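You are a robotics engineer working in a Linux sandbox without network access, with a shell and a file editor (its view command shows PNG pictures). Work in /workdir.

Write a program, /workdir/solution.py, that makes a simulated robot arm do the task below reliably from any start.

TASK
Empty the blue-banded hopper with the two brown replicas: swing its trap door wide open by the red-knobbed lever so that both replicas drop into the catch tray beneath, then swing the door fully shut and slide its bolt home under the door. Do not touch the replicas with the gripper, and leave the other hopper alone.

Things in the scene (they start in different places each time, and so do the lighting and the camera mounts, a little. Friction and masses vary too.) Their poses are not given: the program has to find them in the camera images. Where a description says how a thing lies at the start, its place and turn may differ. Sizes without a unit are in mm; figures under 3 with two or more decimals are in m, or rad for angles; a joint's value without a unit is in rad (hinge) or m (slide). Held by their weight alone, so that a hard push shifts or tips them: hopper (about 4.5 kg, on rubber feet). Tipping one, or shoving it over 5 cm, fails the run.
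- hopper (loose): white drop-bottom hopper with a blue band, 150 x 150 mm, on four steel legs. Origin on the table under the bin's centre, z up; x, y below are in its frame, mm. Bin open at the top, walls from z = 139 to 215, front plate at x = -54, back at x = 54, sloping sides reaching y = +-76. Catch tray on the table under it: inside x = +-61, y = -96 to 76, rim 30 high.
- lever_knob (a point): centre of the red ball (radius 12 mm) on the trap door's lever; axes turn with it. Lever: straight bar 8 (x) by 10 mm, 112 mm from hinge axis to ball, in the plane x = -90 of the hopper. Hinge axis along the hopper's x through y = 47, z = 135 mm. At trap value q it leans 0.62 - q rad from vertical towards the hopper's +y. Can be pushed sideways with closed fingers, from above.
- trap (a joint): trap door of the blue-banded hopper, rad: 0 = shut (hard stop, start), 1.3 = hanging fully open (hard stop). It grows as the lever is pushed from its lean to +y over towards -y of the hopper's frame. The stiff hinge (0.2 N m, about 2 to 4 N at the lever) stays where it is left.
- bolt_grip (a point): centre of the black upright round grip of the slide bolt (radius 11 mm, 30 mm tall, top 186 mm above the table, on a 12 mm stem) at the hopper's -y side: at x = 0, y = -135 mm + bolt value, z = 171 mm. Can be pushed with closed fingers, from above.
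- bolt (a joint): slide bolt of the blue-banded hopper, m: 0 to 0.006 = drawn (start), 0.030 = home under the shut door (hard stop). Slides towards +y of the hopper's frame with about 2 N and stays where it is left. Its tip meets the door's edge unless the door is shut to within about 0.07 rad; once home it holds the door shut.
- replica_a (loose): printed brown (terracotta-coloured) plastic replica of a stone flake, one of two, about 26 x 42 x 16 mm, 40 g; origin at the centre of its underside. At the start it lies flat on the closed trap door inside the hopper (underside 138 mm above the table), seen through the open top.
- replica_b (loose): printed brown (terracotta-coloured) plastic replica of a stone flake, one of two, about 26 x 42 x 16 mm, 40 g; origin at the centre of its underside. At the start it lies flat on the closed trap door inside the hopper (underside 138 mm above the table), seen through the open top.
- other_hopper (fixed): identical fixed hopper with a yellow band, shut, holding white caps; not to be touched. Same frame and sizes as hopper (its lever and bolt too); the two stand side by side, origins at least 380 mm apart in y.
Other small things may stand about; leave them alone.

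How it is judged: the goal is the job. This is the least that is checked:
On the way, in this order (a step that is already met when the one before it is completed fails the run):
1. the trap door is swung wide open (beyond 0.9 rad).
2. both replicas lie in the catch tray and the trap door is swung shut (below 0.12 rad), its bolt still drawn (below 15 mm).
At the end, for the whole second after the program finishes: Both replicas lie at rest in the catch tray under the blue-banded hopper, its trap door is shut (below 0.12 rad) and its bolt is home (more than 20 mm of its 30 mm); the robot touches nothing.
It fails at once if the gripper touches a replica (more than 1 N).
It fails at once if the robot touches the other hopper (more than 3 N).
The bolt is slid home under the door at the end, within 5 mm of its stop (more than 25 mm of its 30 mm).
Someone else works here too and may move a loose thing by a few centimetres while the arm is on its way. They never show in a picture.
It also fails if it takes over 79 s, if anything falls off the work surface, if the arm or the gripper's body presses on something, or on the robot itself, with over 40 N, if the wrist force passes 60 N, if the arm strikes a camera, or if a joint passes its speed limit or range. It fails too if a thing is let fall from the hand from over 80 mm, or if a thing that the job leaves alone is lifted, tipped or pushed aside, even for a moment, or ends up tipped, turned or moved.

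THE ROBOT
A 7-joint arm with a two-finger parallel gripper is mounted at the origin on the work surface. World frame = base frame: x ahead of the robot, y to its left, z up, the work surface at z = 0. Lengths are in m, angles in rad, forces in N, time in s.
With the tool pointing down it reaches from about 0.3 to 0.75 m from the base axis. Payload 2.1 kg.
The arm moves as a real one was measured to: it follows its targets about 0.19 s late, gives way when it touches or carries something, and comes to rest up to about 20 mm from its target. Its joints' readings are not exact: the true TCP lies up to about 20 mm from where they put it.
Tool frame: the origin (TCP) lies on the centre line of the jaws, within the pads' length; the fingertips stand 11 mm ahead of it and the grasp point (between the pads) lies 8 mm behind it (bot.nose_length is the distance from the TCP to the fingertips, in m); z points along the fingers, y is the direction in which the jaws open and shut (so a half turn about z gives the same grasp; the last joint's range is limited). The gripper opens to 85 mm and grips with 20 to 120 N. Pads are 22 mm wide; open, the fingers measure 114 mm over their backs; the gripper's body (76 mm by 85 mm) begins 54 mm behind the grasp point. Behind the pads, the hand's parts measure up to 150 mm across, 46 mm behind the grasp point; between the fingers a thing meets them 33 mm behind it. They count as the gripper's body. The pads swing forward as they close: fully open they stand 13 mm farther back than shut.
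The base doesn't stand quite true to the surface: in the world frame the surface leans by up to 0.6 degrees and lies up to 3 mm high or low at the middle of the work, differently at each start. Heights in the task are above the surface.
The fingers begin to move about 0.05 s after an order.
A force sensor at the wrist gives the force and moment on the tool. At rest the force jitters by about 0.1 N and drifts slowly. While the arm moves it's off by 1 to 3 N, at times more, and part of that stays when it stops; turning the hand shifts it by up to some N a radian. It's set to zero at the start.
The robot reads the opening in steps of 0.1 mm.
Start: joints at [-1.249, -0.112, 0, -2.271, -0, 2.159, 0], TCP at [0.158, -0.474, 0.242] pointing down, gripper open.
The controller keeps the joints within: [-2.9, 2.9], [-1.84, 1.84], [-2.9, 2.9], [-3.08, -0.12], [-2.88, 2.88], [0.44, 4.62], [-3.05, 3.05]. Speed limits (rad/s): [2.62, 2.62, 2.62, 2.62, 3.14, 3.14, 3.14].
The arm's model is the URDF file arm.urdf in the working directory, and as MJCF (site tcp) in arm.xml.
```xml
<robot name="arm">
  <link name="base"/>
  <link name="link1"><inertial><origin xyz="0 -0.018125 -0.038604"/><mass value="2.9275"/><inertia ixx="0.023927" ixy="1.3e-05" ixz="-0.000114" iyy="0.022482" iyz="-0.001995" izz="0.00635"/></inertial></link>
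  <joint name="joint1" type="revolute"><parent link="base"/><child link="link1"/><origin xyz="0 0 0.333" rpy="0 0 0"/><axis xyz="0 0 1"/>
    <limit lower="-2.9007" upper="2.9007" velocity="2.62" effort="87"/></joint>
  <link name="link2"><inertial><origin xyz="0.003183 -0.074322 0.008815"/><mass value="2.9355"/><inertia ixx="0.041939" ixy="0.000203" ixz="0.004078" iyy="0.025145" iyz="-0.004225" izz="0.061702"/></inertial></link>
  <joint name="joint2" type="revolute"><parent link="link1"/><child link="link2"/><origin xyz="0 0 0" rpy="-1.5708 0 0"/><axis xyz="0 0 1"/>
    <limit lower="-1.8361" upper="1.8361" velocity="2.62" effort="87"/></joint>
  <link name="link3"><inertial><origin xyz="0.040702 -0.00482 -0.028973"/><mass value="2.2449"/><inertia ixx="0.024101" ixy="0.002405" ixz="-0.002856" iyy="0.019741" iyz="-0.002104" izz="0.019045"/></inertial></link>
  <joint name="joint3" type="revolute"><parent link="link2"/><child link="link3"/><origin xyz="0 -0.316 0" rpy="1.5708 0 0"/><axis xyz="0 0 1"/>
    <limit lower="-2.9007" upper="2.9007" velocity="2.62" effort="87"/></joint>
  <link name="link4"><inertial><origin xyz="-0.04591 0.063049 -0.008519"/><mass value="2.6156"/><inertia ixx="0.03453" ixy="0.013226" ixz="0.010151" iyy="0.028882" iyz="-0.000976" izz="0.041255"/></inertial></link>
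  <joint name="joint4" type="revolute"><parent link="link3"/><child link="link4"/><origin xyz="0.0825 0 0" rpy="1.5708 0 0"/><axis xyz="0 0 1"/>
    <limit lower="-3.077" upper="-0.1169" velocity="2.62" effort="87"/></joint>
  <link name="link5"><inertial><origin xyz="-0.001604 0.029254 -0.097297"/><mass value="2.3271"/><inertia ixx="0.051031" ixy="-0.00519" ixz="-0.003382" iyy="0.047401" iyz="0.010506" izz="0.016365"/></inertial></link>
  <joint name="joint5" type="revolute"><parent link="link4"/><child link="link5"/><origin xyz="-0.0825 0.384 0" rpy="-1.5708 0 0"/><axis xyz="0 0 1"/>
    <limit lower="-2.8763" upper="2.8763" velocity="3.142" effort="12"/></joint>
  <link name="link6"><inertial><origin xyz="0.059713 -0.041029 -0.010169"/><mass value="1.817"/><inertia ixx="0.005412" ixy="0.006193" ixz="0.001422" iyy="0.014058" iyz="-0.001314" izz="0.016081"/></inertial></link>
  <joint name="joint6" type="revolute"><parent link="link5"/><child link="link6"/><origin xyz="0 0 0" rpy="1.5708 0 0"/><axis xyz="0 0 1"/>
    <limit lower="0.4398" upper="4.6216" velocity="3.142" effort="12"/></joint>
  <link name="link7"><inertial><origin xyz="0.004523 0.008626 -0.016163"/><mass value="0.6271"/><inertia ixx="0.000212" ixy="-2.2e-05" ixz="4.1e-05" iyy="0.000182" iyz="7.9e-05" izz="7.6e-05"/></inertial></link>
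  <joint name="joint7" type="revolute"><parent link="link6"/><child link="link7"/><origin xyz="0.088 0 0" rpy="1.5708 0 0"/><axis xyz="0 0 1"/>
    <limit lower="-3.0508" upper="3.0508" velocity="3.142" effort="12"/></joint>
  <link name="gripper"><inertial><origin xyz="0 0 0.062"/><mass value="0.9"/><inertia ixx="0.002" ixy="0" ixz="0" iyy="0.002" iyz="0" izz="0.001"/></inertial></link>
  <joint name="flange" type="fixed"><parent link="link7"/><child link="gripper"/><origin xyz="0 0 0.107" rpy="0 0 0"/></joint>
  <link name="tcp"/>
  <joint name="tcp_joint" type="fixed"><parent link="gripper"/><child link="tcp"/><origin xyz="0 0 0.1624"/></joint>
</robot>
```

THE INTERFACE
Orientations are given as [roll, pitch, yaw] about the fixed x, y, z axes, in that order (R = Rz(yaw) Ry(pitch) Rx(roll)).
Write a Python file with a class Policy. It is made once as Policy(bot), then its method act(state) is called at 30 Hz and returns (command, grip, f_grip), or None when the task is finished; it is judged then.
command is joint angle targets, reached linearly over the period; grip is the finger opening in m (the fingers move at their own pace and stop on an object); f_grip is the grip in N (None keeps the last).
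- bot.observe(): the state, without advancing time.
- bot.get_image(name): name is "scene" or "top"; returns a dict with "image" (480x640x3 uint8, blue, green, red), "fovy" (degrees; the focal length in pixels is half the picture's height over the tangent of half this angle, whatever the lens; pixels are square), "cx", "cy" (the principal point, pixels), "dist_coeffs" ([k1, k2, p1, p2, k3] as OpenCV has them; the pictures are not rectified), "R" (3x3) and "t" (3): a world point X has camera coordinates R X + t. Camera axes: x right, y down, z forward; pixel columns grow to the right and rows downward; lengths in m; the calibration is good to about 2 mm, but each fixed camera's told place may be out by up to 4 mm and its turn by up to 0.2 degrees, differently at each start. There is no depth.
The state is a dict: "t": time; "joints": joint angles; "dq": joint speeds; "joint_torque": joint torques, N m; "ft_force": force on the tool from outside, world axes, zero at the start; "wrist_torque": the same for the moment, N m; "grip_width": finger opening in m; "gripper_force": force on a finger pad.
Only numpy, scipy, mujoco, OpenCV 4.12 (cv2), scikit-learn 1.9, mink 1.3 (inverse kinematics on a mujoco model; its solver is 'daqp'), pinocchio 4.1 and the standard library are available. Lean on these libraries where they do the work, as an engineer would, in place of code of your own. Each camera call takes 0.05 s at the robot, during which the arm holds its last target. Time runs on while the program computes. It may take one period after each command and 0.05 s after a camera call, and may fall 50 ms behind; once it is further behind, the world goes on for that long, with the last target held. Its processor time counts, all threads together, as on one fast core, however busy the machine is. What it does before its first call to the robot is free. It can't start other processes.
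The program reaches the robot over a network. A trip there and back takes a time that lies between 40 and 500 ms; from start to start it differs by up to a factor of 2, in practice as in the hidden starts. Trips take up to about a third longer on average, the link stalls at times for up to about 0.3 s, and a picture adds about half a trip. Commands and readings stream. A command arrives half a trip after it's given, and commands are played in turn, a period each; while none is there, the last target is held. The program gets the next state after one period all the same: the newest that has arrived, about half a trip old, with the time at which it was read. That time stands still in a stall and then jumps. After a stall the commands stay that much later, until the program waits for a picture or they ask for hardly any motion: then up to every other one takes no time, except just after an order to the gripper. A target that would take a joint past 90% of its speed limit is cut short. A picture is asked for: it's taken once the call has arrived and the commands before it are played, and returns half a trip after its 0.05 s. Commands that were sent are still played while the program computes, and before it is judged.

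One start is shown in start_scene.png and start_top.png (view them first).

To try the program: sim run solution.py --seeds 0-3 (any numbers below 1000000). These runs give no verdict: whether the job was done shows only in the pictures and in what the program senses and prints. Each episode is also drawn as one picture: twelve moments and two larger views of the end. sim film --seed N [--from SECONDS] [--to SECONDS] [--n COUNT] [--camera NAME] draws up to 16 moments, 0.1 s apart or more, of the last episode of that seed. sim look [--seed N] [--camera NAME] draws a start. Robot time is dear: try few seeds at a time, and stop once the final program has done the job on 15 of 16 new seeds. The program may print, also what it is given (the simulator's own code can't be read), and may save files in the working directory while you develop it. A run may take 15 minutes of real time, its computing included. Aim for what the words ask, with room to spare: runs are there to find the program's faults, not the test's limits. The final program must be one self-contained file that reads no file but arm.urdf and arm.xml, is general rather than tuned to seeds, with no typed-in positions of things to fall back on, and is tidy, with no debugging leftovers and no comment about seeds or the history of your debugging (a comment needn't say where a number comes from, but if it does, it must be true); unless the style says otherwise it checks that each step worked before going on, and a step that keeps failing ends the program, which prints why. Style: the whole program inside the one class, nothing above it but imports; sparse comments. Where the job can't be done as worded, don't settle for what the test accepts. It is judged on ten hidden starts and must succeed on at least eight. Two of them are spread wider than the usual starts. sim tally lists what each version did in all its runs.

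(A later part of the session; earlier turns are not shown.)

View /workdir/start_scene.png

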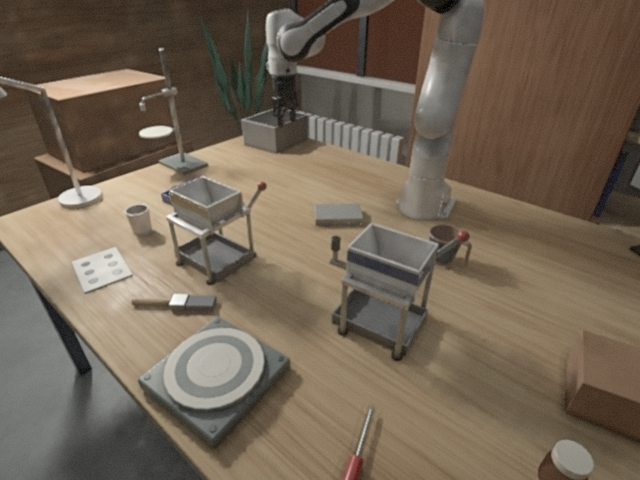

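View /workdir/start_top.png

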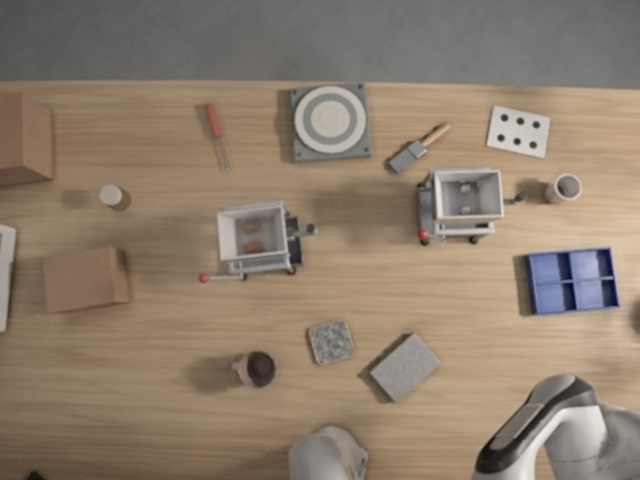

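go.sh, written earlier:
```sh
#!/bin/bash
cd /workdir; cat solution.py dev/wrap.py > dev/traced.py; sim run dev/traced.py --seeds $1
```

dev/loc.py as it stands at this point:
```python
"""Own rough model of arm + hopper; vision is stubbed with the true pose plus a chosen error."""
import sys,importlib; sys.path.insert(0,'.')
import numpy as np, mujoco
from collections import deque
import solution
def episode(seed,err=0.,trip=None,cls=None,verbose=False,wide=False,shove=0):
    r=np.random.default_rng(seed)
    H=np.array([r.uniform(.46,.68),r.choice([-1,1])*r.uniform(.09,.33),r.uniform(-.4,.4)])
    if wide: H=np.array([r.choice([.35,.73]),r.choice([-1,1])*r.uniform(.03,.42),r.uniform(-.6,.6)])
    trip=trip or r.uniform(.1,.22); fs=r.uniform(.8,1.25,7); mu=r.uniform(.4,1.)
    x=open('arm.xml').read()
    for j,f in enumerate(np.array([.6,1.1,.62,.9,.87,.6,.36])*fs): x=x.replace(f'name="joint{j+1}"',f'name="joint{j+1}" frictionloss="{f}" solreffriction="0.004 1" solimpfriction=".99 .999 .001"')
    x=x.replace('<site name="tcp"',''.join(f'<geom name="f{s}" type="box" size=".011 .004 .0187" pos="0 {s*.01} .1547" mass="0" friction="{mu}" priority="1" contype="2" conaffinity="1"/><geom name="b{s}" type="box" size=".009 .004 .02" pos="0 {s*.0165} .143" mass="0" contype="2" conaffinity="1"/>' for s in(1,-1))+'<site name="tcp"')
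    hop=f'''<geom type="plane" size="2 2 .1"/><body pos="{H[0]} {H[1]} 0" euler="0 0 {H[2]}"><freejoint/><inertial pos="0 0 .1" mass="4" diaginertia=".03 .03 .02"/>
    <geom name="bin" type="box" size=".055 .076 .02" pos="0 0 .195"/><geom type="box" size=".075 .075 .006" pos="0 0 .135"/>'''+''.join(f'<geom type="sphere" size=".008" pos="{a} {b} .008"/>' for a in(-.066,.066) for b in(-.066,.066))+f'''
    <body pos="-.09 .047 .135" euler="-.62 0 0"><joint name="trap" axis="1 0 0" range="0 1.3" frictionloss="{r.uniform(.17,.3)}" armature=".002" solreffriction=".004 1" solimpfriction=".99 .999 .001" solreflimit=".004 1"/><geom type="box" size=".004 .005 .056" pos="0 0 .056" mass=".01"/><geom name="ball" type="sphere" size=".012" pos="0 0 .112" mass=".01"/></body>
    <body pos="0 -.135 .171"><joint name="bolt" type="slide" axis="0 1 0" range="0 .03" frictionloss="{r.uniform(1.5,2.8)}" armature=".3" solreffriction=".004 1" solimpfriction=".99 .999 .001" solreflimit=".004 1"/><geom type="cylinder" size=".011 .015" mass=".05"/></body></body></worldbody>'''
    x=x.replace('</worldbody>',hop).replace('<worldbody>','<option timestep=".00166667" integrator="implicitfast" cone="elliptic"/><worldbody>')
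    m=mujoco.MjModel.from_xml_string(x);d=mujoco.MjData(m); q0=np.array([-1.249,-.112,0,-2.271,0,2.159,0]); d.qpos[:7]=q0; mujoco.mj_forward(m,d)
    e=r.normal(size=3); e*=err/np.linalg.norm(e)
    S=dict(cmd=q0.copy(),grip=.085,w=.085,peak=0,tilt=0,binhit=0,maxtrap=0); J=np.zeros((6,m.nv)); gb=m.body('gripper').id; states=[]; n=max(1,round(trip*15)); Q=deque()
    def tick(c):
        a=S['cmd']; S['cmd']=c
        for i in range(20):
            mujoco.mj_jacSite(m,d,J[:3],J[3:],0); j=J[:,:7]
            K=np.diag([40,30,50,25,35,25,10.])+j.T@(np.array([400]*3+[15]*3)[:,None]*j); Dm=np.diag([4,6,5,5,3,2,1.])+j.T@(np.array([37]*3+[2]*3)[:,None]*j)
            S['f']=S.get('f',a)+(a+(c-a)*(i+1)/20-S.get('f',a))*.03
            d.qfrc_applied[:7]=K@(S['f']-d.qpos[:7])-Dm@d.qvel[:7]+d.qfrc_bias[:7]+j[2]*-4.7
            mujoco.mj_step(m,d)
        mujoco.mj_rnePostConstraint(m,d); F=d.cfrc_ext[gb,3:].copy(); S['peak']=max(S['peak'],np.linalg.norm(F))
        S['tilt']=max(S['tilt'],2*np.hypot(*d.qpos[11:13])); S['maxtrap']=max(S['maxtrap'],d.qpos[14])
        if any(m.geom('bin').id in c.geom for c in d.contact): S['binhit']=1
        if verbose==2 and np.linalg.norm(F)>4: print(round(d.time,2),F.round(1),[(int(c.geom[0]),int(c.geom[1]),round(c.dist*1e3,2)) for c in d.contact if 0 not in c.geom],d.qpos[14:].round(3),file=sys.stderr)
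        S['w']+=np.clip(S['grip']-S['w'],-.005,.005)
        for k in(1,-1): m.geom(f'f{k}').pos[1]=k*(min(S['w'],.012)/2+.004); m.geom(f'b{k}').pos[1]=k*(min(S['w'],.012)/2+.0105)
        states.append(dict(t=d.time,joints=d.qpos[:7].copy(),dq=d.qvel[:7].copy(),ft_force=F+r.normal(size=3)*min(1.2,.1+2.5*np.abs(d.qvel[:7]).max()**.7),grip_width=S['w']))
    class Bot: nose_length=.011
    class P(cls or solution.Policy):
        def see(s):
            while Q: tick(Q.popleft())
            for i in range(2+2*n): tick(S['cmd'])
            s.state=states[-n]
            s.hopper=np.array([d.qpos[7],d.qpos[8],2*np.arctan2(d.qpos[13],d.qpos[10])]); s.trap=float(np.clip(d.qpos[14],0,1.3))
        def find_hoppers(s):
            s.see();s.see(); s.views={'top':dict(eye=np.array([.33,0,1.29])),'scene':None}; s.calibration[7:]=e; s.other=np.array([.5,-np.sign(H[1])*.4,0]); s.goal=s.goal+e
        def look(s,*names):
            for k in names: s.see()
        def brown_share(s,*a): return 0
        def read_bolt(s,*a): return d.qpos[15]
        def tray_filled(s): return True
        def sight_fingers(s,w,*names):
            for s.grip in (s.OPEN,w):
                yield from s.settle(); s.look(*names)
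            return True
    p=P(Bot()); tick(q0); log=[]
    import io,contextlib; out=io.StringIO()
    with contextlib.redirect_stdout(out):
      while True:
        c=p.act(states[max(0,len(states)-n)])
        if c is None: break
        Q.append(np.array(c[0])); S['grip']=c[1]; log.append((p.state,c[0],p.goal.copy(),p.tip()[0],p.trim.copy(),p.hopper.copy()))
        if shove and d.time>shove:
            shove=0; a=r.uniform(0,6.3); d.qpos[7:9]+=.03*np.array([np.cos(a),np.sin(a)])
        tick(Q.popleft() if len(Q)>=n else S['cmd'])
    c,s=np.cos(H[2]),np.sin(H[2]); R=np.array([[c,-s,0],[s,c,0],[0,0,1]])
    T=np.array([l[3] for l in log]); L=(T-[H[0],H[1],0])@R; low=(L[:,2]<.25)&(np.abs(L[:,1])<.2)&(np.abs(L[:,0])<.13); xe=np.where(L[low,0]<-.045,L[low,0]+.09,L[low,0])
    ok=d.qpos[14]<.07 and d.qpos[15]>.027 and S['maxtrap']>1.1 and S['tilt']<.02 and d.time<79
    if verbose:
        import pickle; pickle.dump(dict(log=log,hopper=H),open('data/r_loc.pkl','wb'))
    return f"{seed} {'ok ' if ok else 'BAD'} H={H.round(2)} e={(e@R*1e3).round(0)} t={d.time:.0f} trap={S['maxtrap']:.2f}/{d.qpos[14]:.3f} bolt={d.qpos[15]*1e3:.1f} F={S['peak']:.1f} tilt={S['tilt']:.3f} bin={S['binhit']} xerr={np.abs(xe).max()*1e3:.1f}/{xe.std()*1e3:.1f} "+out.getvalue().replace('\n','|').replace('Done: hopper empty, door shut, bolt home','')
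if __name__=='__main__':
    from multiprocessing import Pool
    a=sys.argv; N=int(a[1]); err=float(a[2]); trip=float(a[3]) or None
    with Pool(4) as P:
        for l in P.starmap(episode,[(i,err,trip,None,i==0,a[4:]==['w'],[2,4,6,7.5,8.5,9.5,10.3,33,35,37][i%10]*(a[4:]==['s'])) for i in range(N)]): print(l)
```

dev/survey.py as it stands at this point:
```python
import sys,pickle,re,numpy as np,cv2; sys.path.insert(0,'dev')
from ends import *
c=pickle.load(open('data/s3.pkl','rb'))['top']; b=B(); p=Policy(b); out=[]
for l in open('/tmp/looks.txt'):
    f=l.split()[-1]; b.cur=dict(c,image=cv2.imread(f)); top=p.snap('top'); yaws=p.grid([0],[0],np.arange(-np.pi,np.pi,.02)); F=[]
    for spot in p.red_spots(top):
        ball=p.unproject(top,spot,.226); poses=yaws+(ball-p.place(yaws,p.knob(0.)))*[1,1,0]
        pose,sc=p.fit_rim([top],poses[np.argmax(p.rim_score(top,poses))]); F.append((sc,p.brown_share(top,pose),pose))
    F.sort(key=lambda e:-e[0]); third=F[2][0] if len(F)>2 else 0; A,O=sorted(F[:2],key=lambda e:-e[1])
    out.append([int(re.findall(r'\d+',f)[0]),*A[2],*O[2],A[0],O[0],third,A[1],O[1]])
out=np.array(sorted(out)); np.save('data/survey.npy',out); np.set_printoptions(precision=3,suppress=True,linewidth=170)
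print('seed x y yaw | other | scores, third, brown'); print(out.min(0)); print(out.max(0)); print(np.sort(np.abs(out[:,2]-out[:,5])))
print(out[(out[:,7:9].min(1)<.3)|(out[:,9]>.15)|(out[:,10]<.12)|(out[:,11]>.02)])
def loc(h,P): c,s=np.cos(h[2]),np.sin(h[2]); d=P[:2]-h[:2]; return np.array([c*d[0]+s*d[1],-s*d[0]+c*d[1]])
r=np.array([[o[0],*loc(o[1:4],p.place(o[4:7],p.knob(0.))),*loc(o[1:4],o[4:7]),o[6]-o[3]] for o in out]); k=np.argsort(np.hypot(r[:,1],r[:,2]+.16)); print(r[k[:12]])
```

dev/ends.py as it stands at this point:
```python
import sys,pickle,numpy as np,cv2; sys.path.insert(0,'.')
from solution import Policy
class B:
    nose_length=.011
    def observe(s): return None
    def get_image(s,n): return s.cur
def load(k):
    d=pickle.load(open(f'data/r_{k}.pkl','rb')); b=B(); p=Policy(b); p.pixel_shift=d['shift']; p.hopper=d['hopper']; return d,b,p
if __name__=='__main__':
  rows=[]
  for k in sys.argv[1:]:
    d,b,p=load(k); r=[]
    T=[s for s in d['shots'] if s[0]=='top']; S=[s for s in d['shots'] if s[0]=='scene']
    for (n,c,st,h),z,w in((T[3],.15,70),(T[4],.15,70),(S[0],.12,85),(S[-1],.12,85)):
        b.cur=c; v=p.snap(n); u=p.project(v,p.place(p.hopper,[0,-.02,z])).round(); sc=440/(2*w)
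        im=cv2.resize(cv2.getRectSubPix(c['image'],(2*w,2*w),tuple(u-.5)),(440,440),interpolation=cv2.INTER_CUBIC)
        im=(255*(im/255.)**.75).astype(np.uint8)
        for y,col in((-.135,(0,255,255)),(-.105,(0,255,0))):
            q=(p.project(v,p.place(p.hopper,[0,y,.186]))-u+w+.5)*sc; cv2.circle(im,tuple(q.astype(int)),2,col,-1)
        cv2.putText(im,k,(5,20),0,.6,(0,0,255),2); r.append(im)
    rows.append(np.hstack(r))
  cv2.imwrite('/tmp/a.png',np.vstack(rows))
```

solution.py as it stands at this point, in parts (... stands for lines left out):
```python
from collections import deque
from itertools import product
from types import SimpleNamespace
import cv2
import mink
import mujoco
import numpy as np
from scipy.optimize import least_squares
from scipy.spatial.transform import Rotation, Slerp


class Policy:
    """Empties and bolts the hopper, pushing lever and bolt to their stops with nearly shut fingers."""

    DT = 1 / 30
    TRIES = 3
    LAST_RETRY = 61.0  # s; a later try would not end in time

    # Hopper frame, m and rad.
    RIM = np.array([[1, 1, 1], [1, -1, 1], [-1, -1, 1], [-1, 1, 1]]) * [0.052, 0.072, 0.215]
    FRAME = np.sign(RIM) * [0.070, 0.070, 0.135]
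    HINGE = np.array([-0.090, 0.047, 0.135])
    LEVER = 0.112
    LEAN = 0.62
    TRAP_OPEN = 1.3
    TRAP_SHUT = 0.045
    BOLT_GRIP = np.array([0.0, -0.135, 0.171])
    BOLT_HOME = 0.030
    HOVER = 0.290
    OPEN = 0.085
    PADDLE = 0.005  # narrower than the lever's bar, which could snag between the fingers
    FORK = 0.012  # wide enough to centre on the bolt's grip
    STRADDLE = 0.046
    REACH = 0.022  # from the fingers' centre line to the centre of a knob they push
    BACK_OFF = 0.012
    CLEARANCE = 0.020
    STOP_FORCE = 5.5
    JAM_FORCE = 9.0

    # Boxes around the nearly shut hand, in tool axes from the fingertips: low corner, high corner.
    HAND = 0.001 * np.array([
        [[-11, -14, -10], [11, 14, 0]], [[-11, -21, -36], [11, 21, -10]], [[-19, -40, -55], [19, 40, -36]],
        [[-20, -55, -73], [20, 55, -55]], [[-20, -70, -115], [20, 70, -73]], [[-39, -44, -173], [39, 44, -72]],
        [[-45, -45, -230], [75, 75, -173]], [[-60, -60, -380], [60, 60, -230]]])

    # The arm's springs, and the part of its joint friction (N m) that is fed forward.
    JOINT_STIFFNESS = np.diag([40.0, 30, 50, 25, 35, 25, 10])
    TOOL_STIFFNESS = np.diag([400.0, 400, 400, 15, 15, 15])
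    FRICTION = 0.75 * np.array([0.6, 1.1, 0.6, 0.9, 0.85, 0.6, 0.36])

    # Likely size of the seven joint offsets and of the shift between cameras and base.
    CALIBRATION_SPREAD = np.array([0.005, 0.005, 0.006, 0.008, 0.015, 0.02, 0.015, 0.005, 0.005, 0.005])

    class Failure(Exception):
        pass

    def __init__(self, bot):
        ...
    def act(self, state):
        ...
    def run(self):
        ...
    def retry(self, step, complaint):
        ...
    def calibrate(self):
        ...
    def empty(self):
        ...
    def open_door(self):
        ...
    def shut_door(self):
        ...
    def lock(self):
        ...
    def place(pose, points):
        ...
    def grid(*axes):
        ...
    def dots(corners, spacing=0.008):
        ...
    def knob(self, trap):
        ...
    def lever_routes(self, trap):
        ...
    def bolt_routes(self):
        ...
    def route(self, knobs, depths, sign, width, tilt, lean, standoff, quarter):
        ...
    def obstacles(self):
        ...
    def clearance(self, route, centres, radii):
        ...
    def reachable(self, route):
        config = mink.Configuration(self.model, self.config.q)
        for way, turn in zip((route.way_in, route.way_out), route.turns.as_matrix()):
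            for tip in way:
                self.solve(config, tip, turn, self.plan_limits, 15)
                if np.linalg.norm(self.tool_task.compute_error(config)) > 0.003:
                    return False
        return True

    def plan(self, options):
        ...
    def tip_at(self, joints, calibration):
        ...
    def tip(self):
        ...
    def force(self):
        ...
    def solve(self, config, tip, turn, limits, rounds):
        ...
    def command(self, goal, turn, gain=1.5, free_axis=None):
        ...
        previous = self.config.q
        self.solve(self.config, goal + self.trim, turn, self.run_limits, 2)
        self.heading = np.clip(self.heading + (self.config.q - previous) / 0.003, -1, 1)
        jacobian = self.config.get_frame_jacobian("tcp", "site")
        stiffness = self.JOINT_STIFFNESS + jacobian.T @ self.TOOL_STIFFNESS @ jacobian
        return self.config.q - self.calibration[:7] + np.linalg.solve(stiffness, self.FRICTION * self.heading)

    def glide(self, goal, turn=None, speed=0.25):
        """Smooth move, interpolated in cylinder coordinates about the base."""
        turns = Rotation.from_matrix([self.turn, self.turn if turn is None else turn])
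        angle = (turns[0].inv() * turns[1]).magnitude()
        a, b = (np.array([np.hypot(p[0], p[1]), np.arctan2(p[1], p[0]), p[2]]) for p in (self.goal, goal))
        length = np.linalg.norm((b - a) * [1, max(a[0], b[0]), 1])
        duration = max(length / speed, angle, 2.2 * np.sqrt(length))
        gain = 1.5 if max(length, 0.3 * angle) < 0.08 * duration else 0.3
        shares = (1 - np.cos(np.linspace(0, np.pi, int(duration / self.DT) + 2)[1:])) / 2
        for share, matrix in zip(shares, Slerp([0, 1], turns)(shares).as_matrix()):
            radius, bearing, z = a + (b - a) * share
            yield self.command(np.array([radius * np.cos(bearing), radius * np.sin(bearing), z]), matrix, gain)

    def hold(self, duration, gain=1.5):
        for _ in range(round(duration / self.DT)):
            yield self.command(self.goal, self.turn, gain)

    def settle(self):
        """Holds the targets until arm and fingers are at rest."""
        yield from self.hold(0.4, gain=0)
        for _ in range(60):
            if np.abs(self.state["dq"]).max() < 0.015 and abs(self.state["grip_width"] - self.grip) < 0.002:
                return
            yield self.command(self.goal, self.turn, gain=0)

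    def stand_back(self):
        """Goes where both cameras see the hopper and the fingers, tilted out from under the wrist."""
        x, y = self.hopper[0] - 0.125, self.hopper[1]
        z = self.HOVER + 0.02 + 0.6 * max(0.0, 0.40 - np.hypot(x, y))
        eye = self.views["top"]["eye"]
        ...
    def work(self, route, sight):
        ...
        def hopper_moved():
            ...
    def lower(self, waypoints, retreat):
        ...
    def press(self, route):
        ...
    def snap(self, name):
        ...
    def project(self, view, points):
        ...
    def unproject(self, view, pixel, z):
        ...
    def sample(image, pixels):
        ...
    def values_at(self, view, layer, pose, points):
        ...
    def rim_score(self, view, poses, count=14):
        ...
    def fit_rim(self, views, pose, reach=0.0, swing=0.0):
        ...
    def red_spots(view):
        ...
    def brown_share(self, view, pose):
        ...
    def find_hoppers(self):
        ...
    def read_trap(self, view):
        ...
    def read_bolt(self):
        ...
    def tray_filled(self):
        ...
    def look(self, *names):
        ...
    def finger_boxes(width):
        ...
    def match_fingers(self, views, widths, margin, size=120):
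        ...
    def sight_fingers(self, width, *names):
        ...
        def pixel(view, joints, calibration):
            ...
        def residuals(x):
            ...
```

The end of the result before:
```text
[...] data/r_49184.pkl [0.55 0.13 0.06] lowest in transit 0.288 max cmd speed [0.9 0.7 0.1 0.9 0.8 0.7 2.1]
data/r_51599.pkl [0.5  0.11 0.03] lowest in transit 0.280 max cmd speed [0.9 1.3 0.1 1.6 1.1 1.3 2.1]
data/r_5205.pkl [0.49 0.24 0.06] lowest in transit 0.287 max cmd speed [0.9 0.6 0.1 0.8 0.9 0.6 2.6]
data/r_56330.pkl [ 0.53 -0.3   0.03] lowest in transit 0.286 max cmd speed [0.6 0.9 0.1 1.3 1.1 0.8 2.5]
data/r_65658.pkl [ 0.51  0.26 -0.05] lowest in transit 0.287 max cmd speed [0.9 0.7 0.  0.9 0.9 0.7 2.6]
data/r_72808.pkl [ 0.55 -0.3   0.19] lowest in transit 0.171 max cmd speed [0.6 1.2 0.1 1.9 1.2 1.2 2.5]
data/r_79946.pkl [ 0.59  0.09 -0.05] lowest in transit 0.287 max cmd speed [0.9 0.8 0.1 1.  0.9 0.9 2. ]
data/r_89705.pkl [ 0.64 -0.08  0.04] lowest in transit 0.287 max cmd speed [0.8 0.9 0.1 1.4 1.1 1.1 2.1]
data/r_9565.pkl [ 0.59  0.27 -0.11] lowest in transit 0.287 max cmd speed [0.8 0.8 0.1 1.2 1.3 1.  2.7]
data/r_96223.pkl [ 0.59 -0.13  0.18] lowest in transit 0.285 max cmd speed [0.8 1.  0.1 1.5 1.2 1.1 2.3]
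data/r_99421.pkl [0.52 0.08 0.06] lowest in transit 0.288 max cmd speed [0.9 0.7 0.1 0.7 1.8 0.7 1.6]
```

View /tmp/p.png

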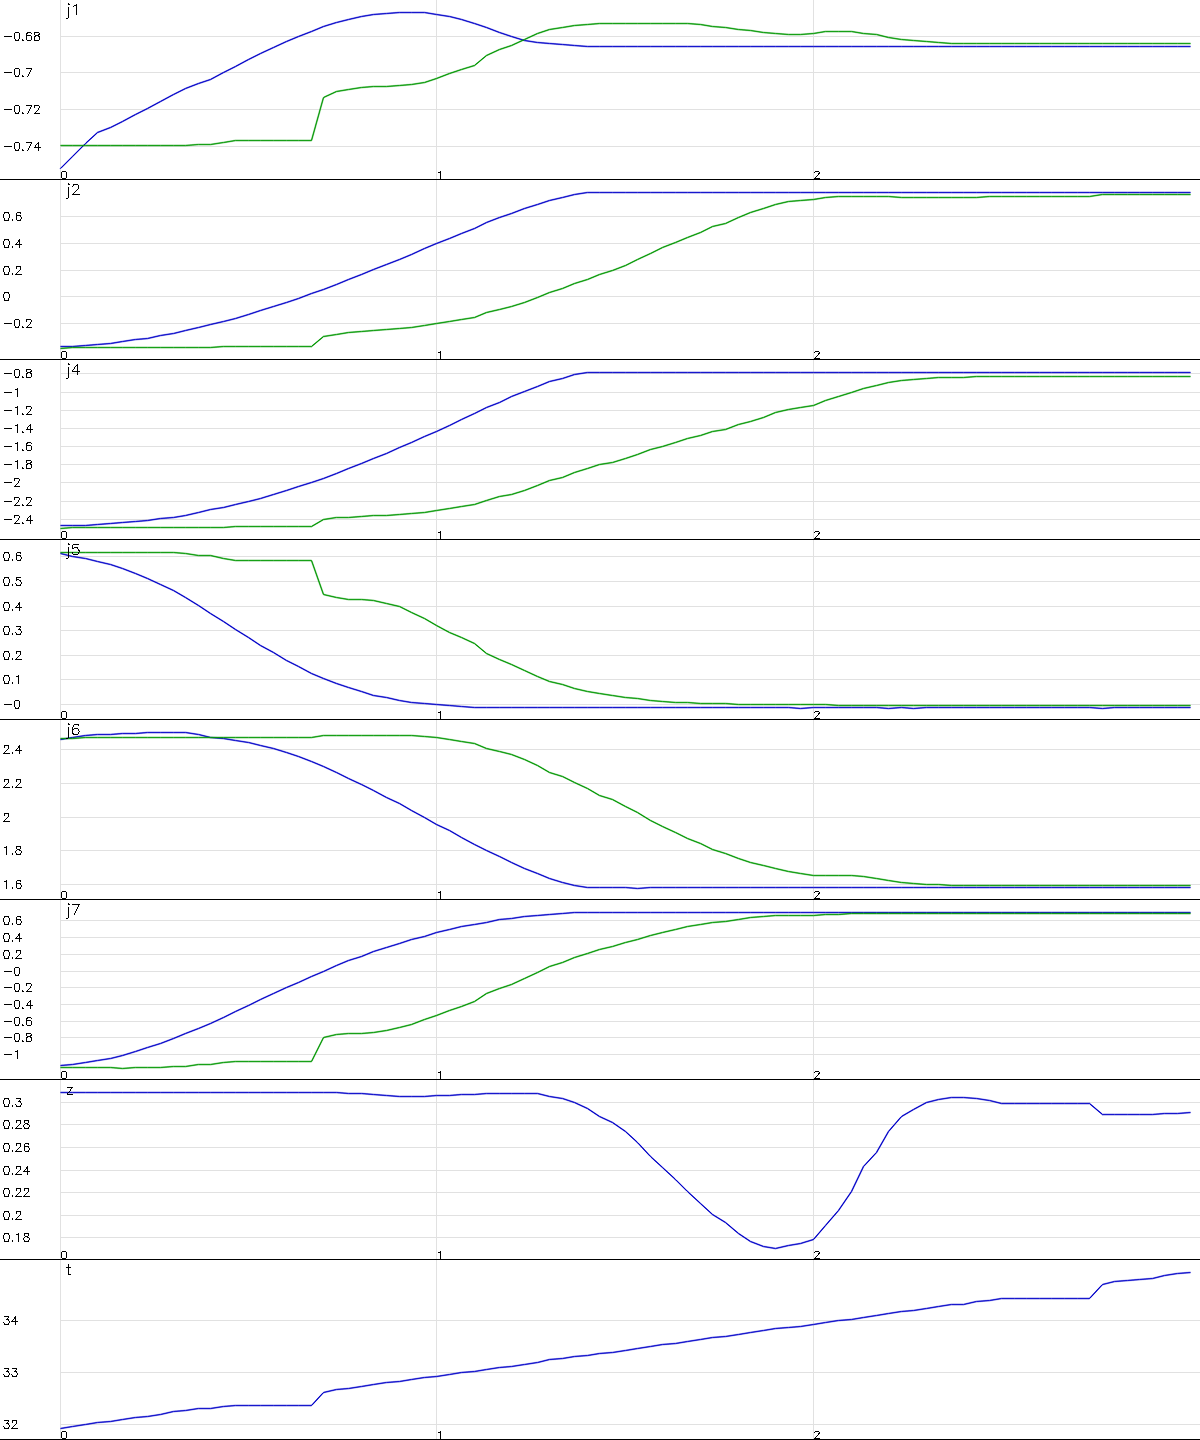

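```bash
cd /workdir; export OMP_NUM_THREADS=1; python - <<'E'
s=open('solution.py').read()
def rep(a,b):
    global s
    assert s.count(a)==1,(s.count(a),a)
    s=s.replace(a,b)
def between(a,b,new):
    global s
    i=s.index(a); j=s.index(b,i); s=s[:i]+new+s[j:]
between("    def glide(","    def hold(",'''    def glide(self, goal, turn=None, speed=0.25):
        """Smooth move, interpolated in cylinder coordinates about the base."""
        turns = Rotation.from_matrix([self.turn, self.turn if turn is None else turn])
        a, b = (np.array([np.hypot(p[0], p[1]), np.arctan2(p[1], p[0]), p[2]]) for p in (self.goal, goal))

        def poses(count):
            shares = (1 - np.cos(np.linspace(0, np.pi, count + 1)[1:])) / 2
            radius, bearing, z = (a + np.outer(shares, b - a)).T
            points = np.c_[radius * np.cos(bearing), radius * np.sin(bearing), z]
            return zip(points, Slerp([0, 1], turns)(shares).as_matrix())

        preview = mink.Configuration(self.model, self.config.q)
        self.solve(preview, self.goal + self.trim, self.turn, self.run_limits, 2)
        joints = [preview.q]
        for point, matrix in poses(10):
            self.solve(preview, point + self.trim, matrix, self.run_limits, 2)
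            joints.append(preview.q)
        joint_time = 10 * (np.abs(np.diff(joints, axis=0)) / self.JOINT_SPEED).max()
        length = np.linalg.norm((b - a) * [1, max(a[0], b[0]), 1])
        duration = max(length / speed, joint_time, 2.2 * np.sqrt(length))
        gain = 1.5 if length < 0.08 * duration and np.allclose(*turns.as_matrix(), atol=0.1) else 0.3
        for point, matrix in poses(int(duration / self.DT) + 1):
            yield self.command(point, matrix, gain)

''')
rep('''    # Likely size''','''    # Faster than this (rad/s), the joints lag unequally and the hand leaves its path.
    JOINT_SPEED = np.array([0.9, 0.8, 0.8, 0.8, 1.0, 1.0, 1.8])

    # Likely size''')
rep("LAST_RETRY = 61.0","LAST_RETRY = 60.0")
open('solution.py','w').write(s)
l=open('dev/loc.py').read()
l=l.replace("xerr={np.abs(xe).max()*1e3:.1f}/{xe.std()*1e3:.1f} \"","v={(np.abs(C[3:]-C[:-3]).max(0)*10).round(1)} low={T[hi,2].min():.3f} \"")
l=l.replace("    ok=d.qpos","    C=np.array([l[1] for l in log]); G=np.array([l[2] for l in log]); hi=[i for i in range(60,len(G)) if G[i-25:i+1,2].min()>.2895]\n    ok=d.qpos")
open('dev/loc.py','w').write(l)
E
python dev/loc.py 8 .003 0; python dev/loc.py 24 .004 0 w; python dev/loc.py 4 .004 .5
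python - <<'E'
import numpy as np
S=np.load('data/survey.npy')
def r(o,u,v): c,s=np.cos(o[3]),np.sin(o[3]); return np.hypot(o[1]+c*u-s*v,o[2]+s*u+c*v)
print(sorted([(round(r(o,0,-.175),3),96+int(o[0])) for o in S])[-4:]); print(sorted([(round(r(o,-.09,.152),3),96+int(o[0])) for o in S])[-3:])
E
```

```text
0 ok  H=[ 0.6   0.1  -0.39] e=[-1. -2. -1.] t=49 trap=1.30/-0.000 bolt=30.0 F=9.0 tilt=0.001 bin=0 v=[0.9 0.6 0.1 0.8 0.9 0.9 1.8] low=0.286 |
1 ok  H=[0.57 0.12 0.36] e=[ 3. -1. -1.] t=46 trap=1.30/-0.000 bolt=30.0 F=7.2 tilt=0.001 bin=0 v=[0.8 0.6 0.1 0.8 0.7 0.9 1.3] low=0.287 |
2 ok  H=[ 0.52 -0.29 -0.33] e=[-1.  2. -2.] t=50 trap=1.30/-0.000 bolt=30.0 F=8.2 tilt=0.001 bin=0 v=[0.6 0.6 0.1 0.8 0.8 0.7 1.9] low=0.287 |
3 ok  H=[ 0.48 -0.28  0.07] e=[-2.  2. -1.] t=46 trap=1.30/-0.000 bolt=30.0 F=8.6 tilt=0.001 bin=0 v=[0.6 0.6 0.1 0.8 0.8 0.7 1.9] low=0.286 |
4 ok  H=[ 0.67  0.32 -0.34] e=[ 3. -1.  1.] t=53 trap=1.30/-0.000 bolt=30.0 F=7.7 tilt=0.001 bin=0 v=[0.7 0.7 0.1 1.3 1.  0.7 1.8] low=0.287 |
5 ok  H=[ 0.64 -0.21 -0.17] e=[-2. -1. -2.] t=50 trap=1.30/-0.000 bolt=30.0 F=6.7 tilt=0.001 bin=0 v=[0.7 0.5 0.1 0.8 1.  0.7 1.9] low=0.288 |
6 ok  H=[ 0.58  0.18 -0.1 ] e=[ 1. -1.  3.] t=50 trap=1.30/-0.000 bolt=30.0 F=6.9 tilt=0.001 bin=0 v=[0.8 0.6 0.1 0.8 0.9 0.8 1.9] low=0.285 |
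7 ok  H=[ 0.6   0.28 -0.22] e=[ 2. -2. -1.] t=49 trap=1.30/-0.000 bolt=30.0 F=6.7 tilt=0.001 bin=0 v=[0.8 0.5 0.1 0.8 0.9 0.7 1.8] low=0.287 |
0 ok  H=[ 0.35 -0.39  0.13] e=[ 2.  3. -0.] t=47 trap=1.30/-0.000 bolt=30.0 F=7.4 tilt=0.001 bin=0 v=[0.4 0.6 0.1 0.8 0.6 0.6 1.8] low=0.286 |
1 ok  H=[ 0.73 -0.2   0.39] e=[-4.  0.  0.] t=51 trap=1.30/-0.000 bolt=30.0 F=6.8 tilt=0.001 bin=0 v=[0.6 0.6 0.1 1.  1.  0.7 1.4] low=0.287 |
2 ok  H=[ 0.35 -0.31 -0.37] e=[ 1. -3.  3.] t=46 trap=1.30/-0.000 bolt=30.0 F=9.5 tilt=0.001 bin=0 v=[0.5 0.7 0.1 0.8 0.6 0.5 1.9] low=0.287 |
3 ok  H=[ 0.35 -0.2  -0.03] e=[ 4. -1.  0.] t=45 trap=1.30/-0.000 bolt=30.0 F=7.8 tilt=0.001 bin=0 v=[0.8 0.8 0.1 0.6 0.5 0.6 1.9] low=0.286 |
4 ok  H=[ 0.73 -0.18  0.36] e=[-2. -2. -2.] t=52 trap=1.30/-0.000 bolt=30.0 F=8.1 tilt=0.001 bin=0 v=[0.7 0.6 0.1 1.  1.  0.7 1.4] low=0.287 |
5 ok  H=[ 0.73  0.18 -0.11] e=[-2. -2. -3.] t=53 trap=1.30/-0.000 bolt=30.0 F=8.3 tilt=0.001 bin=0 v=[0.7 0.5 0.1 0.8 1.  0.8 1.5] low=0.287 |
6 ok  H=[ 0.35 -0.28  0.21] e=[ 3.  3. -0.] t=44 trap=1.30/-0.000 bolt=30.0 F=7.2 tilt=0.001 bin=0 v=[0.5 0.8 0.1 0.8 0.5 0.6 1.8] low=0.285 |
7 ok  H=[ 0.73 -0.37 -0.59] e=[-1. -3. -3.] t=50 trap=1.30/-0.000 bolt=30.0 F=7.0 tilt=0.001 bin=0 v=[0.5 0.5 0.1 0.8 0.8 0.7 1. ] low=0.286 |
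8 ok  H=[ 0.73  0.18 -0.07] e=[-3. -2.  2.] t=53 trap=1.30/-0.000 bolt=30.0 F=6.5 tilt=0.001 bin=0 v=[0.7 0.5 0.1 0.8 1.  0.7 1.5] low=0.287 |
9 ok  H=[0.35 0.39 0.43] e=[ 0.  4. -1.] t=52 trap=1.30/-0.000 bolt=30.0 F=7.0 tilt=0.001 bin=0 v=[0.9 0.5 0.1 0.6 0.4 0.6 1.8] low=0.287 |
10 ok  H=[0.35 0.08 0.23] e=[-0.  2. -4.] t=49 trap=1.30/-0.000 bolt=30.0 F=7.2 tilt=0.001 bin=0 v=[0.9 0.8 0.1 0.4 0.5 0.6 2.1] low=0.289 |
11 ok  H=[ 0.35 -0.39 -0.52] e=[-2.  2. -3.] t=47 trap=1.30/-0.000 bolt=30.0 F=8.8 tilt=0.001 bin=0 v=[0.4 0.5 0.1 0.6 0.6 0.6 1.8] low=0.288 |
12 ok  H=[0.73 0.12 0.2 ] e=[0. 3. 3.] t=50 trap=1.30/-0.000 bolt=30.0 F=6.5 tilt=0.001 bin=0 v=[0.7 0.5 0.1 0.8 0.9 1.  0.8] low=0.287 |
13 ok  H=[ 0.73 -0.4   0.14] e=[-2. -3.  3.] t=48 trap=1.30/-0.000 bolt=30.0 F=7.5 tilt=0.001 bin=0 v=[0.5 0.7 0.1 1.2 1.  0.8 1.8] low=0.289 |
14 ok  H=[ 0.35 -0.24  0.31] e=[-3.  0.  2.] t=46 trap=1.30/-0.000 bolt=30.0 F=7.6 tilt=0.001 bin=0 v=[0.6 0.8 0.1 0.8 0.5 0.5 1.9] low=0.286 |
15 ok  H=[ 0.73 -0.09  0.26] e=[2. 3. 1.] t=51 trap=1.30/-0.000 bolt=30.0 F=6.4 tilt=0.001 bin=0 v=[0.7 0.5 0.1 0.8 1.1 0.7 1.5] low=0.288 |
16 ok  H=[ 0.35 -0.04  0.45] e=[ 0. -1. -4.] t=48 trap=1.30/-0.000 bolt=30.0 F=8.2 tilt=0.001 bin=0 v=[1.1 0.8 0.2 0.5 0.6 0.6 2.1] low=0.288 |
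17 ok  H=[ 0.35 -0.18 -0.09] e=[-0.  4.  1.] t=48 trap=1.30/-0.000 bolt=30.0 F=8.6 tilt=0.001 bin=0 v=[0.8 0.8 0.1 0.6 0.5 0.6 2. ] low=0.286 |
18 ok  H=[0.73 0.25 0.17] e=[1. 4. 0.] t=57 trap=1.30/-0.000 bolt=30.0 F=7.0 tilt=0.001 bin=0 v=[0.6 0.7 0.1 1.3 1.1 0.8 1.7] low=0.287 |
19 ok  H=[ 0.73 -0.31  0.34] e=[ 2.  1. -3.] t=50 trap=1.30/-0.000 bolt=30.0 F=6.8 tilt=0.001 bin=0 v=[0.5 0.6 0.1 1.  1.1 0.8 1.6] low=0.288 |
20 ok  H=[ 0.35 -0.06 -0.48] e=[-1. -1. -4.] t=46 trap=1.30/-0.000 bolt=30.0 F=7.7 tilt=0.001 bin=0 v=[0.7 0.8 0.1 0.5 0.3 0.6 1.4] low=0.285 |
21 ok  H=[ 0.73 -0.41 -0.09] e=[-3.  3.  1.] t=50 trap=1.30/-0.000 bolt=30.0 F=6.6 tilt=0.001 bin=0 v=[0.4 0.6 0.1 1.  1.  0.7 1.9] low=0.288 |
22 ok  H=[ 0.35 -0.42  0.42] e=[-4.  0.  1.] t=46 trap=1.30/-0.000 bolt=30.0 F=7.8 tilt=0.001 bin=0 v=[0.3 0.7 0.  0.9 0.6 0.6 1.8] low=0.284 |
23 ok  H=[ 0.73 -0.36 -0.36] e=[-3.  1. -2.] t=52 trap=1.30/-0.000 bolt=30.0 F=6.8 tilt=0.001 bin=0 v=[0.5 0.5 0.1 0.8 1.1 0.7 1.8] low=0.288 |
0 ok  H=[ 0.6   0.1  -0.39] e=[-2. -3. -1.] t=59 trap=1.30/-0.000 bolt=30.0 F=9.0 tilt=0.001 bin=0 v=[0.9 0.6 0.1 0.8 0.9 0.9 1.8] low=0.287 |
1 ok  H=[0.57 0.12 0.36] e=[-1.  4.  0.] t=59 trap=1.30/-0.000 bolt=30.0 F=8.9 tilt=0.001 bin=0 v=[0.9 0.6 0.1 0.8 0.6 0.9 1.3] low=0.287 |
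2 ok  H=[ 0.52 -0.29 -0.33] e=[3. 0. 3.] t=59 trap=1.30/-0.000 bolt=30.0 F=9.8 tilt=0.001 bin=0 v=[0.6 0.6 0.1 0.8 0.8 0.7 1.9] low=0.285 |
3 ok  H=[ 0.48 -0.28  0.07] e=[-4. -1.  2.] t=59 trap=1.30/-0.000 bolt=30.0 F=9.0 tilt=0.001 bin=0 v=[0.6 0.6 0.1 0.8 0.8 0.7 1.9] low=0.287 |
[(np.float64(0.716), 151), (np.float64(0.72), 115), (np.float64(0.723), 132), (np.float64(0.745), 172)]
[(np.float64(0.694), 203), (np.float64(0.7), 199), (np.float64(0.701), 171)]
```

```bash
cd /workdir; export OMP_NUM_THREADS=1; python - <<'E'
s=open('solution.py').read()
a="if np.linalg.norm(self.tool_task.compute_error(config)) > 0.003:"
assert a in s
s=s.replace(a,"if np.linalg.norm(self.tool_task.compute_error(config)) > 0.003 or config.q[3] > self.ELBOW_STRETCH:")
s=s.replace("    STOP_FORCE = 5.5\n","    ELBOW_STRETCH = -0.95\n    STOP_FORCE = 5.5\n")
open('solution.py','w').write(s)
E
python dev/loc.py 8 .003 0 | cut -c1-160; python dev/loc.py 24 .004 0 w | grep 0.73; python dev/plans.py | tail -8; dev/go.sh 1010,172 | tee /tmp/o.txt
python - <<'E'
import pickle,re,numpy as np
for k in re.findall(r'saved (\d+)',open('/tmp/o.txt').read()):
    d=pickle.load(open(f'data/r_{k}.pkl','rb')); log=d['log']; G=np.array([l[2] for l in log]);P=np.array([l[3] for l in log]);c=np.array([l[1] for l in log])
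    ok=[i for i in range(60,len(G)) if G[i-25:i+1,2].min()>.2895]
    print(k,'lowest in transit %.3f'%P[ok,2].min(),'max cmd speed',(np.abs(c[3:]-c[:-3]).max(0)*10).round(1))
E
```

```text
0 ok  H=[ 0.6   0.1  -0.39] e=[-1. -2. -1.] t=49 trap=1.30/-0.000 bolt=30.0 F=9.0 tilt=0.001 bin=0 v=[0.9 0.6 0.1 0.8 0.9 0.9 1.8] low=0.286 |
1 ok  H=[0.57 0.12 0.36] e=[ 3. -1. -1.] t=46 trap=1.30/-0.000 bolt=30.0 F=7.2 tilt=0.001 bin=0 v=[0.8 0.6 0.1 0.8 0.7 0.9 1.3] low=0.287 |
2 ok  H=[ 0.52 -0.29 -0.33] e=[-1.  2. -2.] t=50 trap=1.30/-0.000 bolt=30.0 F=8.2 tilt=0.001 bin=0 v=[0.6 0.6 0.1 0.8 0.8 0.7 1.9] low=0.287 |
3 ok  H=[ 0.48 -0.28  0.07] e=[-2.  2. -1.] t=46 trap=1.30/-0.000 bolt=30.0 F=8.6 tilt=0.001 bin=0 v=[0.6 0.6 0.1 0.8 0.8 0.7 1.9] low=0.286 |
4 ok  H=[ 0.67  0.32 -0.34] e=[ 3. -1.  1.] t=53 trap=1.30/-0.000 bolt=30.0 F=7.7 tilt=0.001 bin=0 v=[0.7 0.7 0.1 1.3 1.  0.7 1.8] low=0.287 |
5 ok  H=[ 0.64 -0.21 -0.17] e=[-2. -1. -2.] t=50 trap=1.30/-0.000 bolt=30.0 F=6.7 tilt=0.001 bin=0 v=[0.7 0.5 0.1 0.8 1.  0.7 1.9] low=0.288 |
6 ok  H=[ 0.58  0.18 -0.1 ] e=[ 1. -1.  3.] t=50 trap=1.30/-0.000 bolt=30.0 F=6.9 tilt=0.001 bin=0 v=[0.8 0.6 0.1 0.8 0.9 0.8 1.9] low=0.285 |
7 ok  H=[ 0.6   0.28 -0.22] e=[ 2. -2. -1.] t=49 trap=1.30/-0.000 bolt=30.0 F=6.7 tilt=0.001 bin=0 v=[0.8 0.5 0.1 0.8 0.9 0.7 1.8] low=0.287 |
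1 ok  H=[ 0.73 -0.2   0.39] e=[-4.  0.  0.] t=51 trap=1.30/-0.000 bolt=30.0 F=6.7 tilt=0.001 bin=0 v=[0.6 0.5 0.1 0.9 1.  0.7 1.4] low=0.287 |
4 ok  H=[ 0.73 -0.18  0.36] e=[-2. -2. -2.] t=51 trap=1.30/-0.000 bolt=30.0 F=8.1 tilt=0.001 bin=0 v=[0.7 0.5 0.1 0.9 1.  0.7 1.4] low=0.287 |
5 ok  H=[ 0.73  0.18 -0.11] e=[-2. -2. -3.] t=53 trap=1.30/-0.000 bolt=30.0 F=8.3 tilt=0.001 bin=0 v=[0.7 0.5 0.1 0.8 1.  0.8 1.5] low=0.287 |
7 ok  H=[ 0.73 -0.37 -0.59] e=[-1. -3. -3.] t=49 trap=1.30/-0.000 bolt=30.0 F=6.8 tilt=0.001 bin=0 v=[0.5 0.5 0.1 0.8 1.  0.7 1. ] low=0.292 |
8 ok  H=[ 0.73  0.18 -0.07] e=[-3. -2.  2.] t=53 trap=1.30/-0.000 bolt=30.0 F=6.5 tilt=0.001 bin=0 v=[0.7 0.5 0.1 0.8 1.  0.7 1.5] low=0.287 |
12 ok  H=[0.73 0.12 0.2 ] e=[0. 3. 3.] t=50 trap=1.30/-0.000 bolt=30.0 F=6.5 tilt=0.001 bin=0 v=[0.7 0.5 0.1 0.8 0.9 1.  0.8] low=0.287 |
13 BAD H=[ 0.73 -0.4   0.14] e=[-2. -3.  3.] t=33 trap=1.30/-0.000 bolt=0.0 F=7.0 tilt=0.001 bin=0 v=[0.5 0.6 0.1 1.  1.  0.7 1.8] low=0.293 Stopped: there is no way for the hand that is in reach and clear of the other hopper|
15 ok  H=[ 0.73 -0.09  0.26] e=[2. 3. 1.] t=51 trap=1.30/-0.000 bolt=30.0 F=6.5 tilt=0.001 bin=0 v=[0.7 0.5 0.1 0.8 1.1 0.7 1.5] low=0.288 |
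18 ok  H=[0.73 0.25 0.17] e=[1. 4. 0.] t=56 trap=1.30/-0.000 bolt=30.0 F=7.0 tilt=0.001 bin=0 v=[0.6 0.4 0.1 0.8 1.1 0.8 1.8] low=0.287 |
19 BAD H=[ 0.73 -0.31  0.34] e=[ 2.  1. -3.] t=33 trap=1.30/-0.000 bolt=0.0 F=6.8 tilt=0.001 bin=0 v=[0.5 0.6 0.1 1.  1.1 0.8 1.6] low=0.288 Stopped: there is no way for the hand that is in reach and clear of the other hopper|
21 ok  H=[ 0.73 -0.41 -0.09] e=[-3.  3.  1.] t=49 trap=1.30/-0.000 bolt=30.0 F=6.6 tilt=0.001 bin=0 v=[0.4 0.5 0.1 0.8 1.  0.6 1.9] low=0.294 |
23 ok  H=[ 0.73 -0.36 -0.36] e=[-3.  1. -2.] t=52 trap=1.30/-0.000 bolt=30.0 F=6.8 tilt=0.001 bin=0 v=[0.5 0.5 0.1 0.8 1.1 0.7 1.8] low=0.288 |
116 [ 0.56 -0.19  0.14  0.51  0.09 -0.43] open room 20.9 tilt -0.00 lean 0.15 standoff 18 cpu 0.03
open [(0, 0), (4, 0), (7, 0), (10, 0), (15, 2)] pinch 0 cpu 0.34
shut [(0, 0), (4, 0), (7, 0), (10, 0), (15, 0)] pinch 0 cpu 0.02
bolt [(0, 4), (4, 4), (7, 4), (10, 10), (15, 16)] pinch 56 cpu 0.58
[[ 0.    0.42  0.1  -0.08  0.45 -0.15 -0.11]
 [ 0.    0.59  0.11 -0.03  0.65 -0.16 -0.24]
 [ 0.    0.51  0.12  0.09  0.58 -0.12 -0.27]
 [ 0.    0.6   0.09  0.09  0.65 -0.17 -0.01]]
seed 1010: ran (51.61 s, 1.17 s of it while the program computed)
  peaks (forces smoothed over 0.04 s; joint_speed as a share of its limit): {'wrist_N': 8.91, 'joint_speed': 0.59}
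  printed:
      0.4 found [ 0.5481 -0.2955  0.1944] [0.6042 0.2464 0.1704] [ 0.1 -0. ] {'top': 0.5, 'scene': 0.58} {'top': -0.012, 'scene': -0.004} brown 0.2578
      4.8 fingers scene [3.4 2.8] 0.6
      4.8 fingers top [-7.   0.6] 0.59
      8.7 fingers scene [-0.2  0.2] 0.65
     18.8 work: pinch False dir [-0. -0. -1.] room 0.0287 -> stop True ymax-end -0.0004 minwidth 0.005
     19.4 look ('scene',) moved [0.7 0.  0. ] trap 1.292 [0.58]
     29.8 work: pinch False dir [-0. -0. -1.] room 0.0255 -> stop True ymax-end 0.0015 minwidth 0.005
     32.8 look ('scene', 'top') moved [-0.3  0.   0. ] trap 0.0 [0.58, 0.47] brown 0.0
     37.9 fingers scene [-0.2  1.2] 0.76
     46.9 work: pinch False dir [ 0.15 -0.   -0.99] room 0.0358 -> stop True ymax-end 0.0031 minwidth 0.0119
     50.0 look ('scene', 'top') moved [-0.7 -0.3  4. ] trap 0.002 [0.57, 0.48] brown 0.0
     50.0 bolt slid 0.027
    Done: hopper empty, door shut, bolt home
    saved 72808 cal [  2.9   3.7   2.8  -4.8   1.4 -14.7   0.   -0.8   5.   -0. ]
seed 172: ran (55.08 s, 1.13 s of it while the program computed)
  peaks (forces smoothed over 0.04 s; joint_speed as a share of its limit): {'wrist_N': 7.7, 'joint_speed': 0.58}
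  printed:
      0.5 found [ 0.6016 -0.2778 -0.0776] [0.4691 0.2543 0.1104] [-0.1 -1.4] {'top': 0.54, 'scene': 0.52} {'top': -0.016, 'scene': -0.008} brown 0.2789
      5.5 fingers scene [2.4 3.6] 0.55
      5.5 fingers top [-8.6 -1.6] 0.62
     10.0 fingers scene [0.6 0.2] 0.72
     19.9 work: pinch False dir [-0. -0. -1.] room 0.0287 -> stop True ymax-end -0.0005 minwidth 0.005
     20.5 look ('scene',) moved [ 0.  -0.3  0. ] trap 1.296 [0.52]
     31.5 work: pinch False dir [-0. -0. -1.] room 0.0255 -> stop True ymax-end 0.0023 minwidth 0.005
     34.7 look ('scene', 'top') moved [0.7 0.7 0. ] trap 0.0 [0.51, 0.5] brown 0.0
     40.6 fingers scene [0.  0.8] 0.64
     49.6 work: pinch False dir [-0. -0. -1.] room 0.0394 -> stop True ymax-end 0.0039 minwidth 0.0119
     53.5 look ('scene', 'top') moved [ 1.  0. -8.] trap 0.0 [0.5, 0.5] brown 0.0
     53.5 bolt slid 0.024
    Done: hopper empty, door shut, bolt home
    saved 89778 cal [  4.4   2.9   5.3  -2.2   9.7 -19.2   0.    2.5   5.   -1.2]
seed 172 drawn, picture: /workdir/pics/film_41_172.png
seed 1010 drawn, picture: /workdir/pics/film_41_1010.png
2 run
72808 lowest in transit 0.288 max cmd speed [0.6 0.5 0.1 0.8 0.9 0.7 1.9]
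89778 lowest in transit 0.289 max cmd speed [0.6 0.5 0.1 0.8 0.9 0.8 1.8]
```

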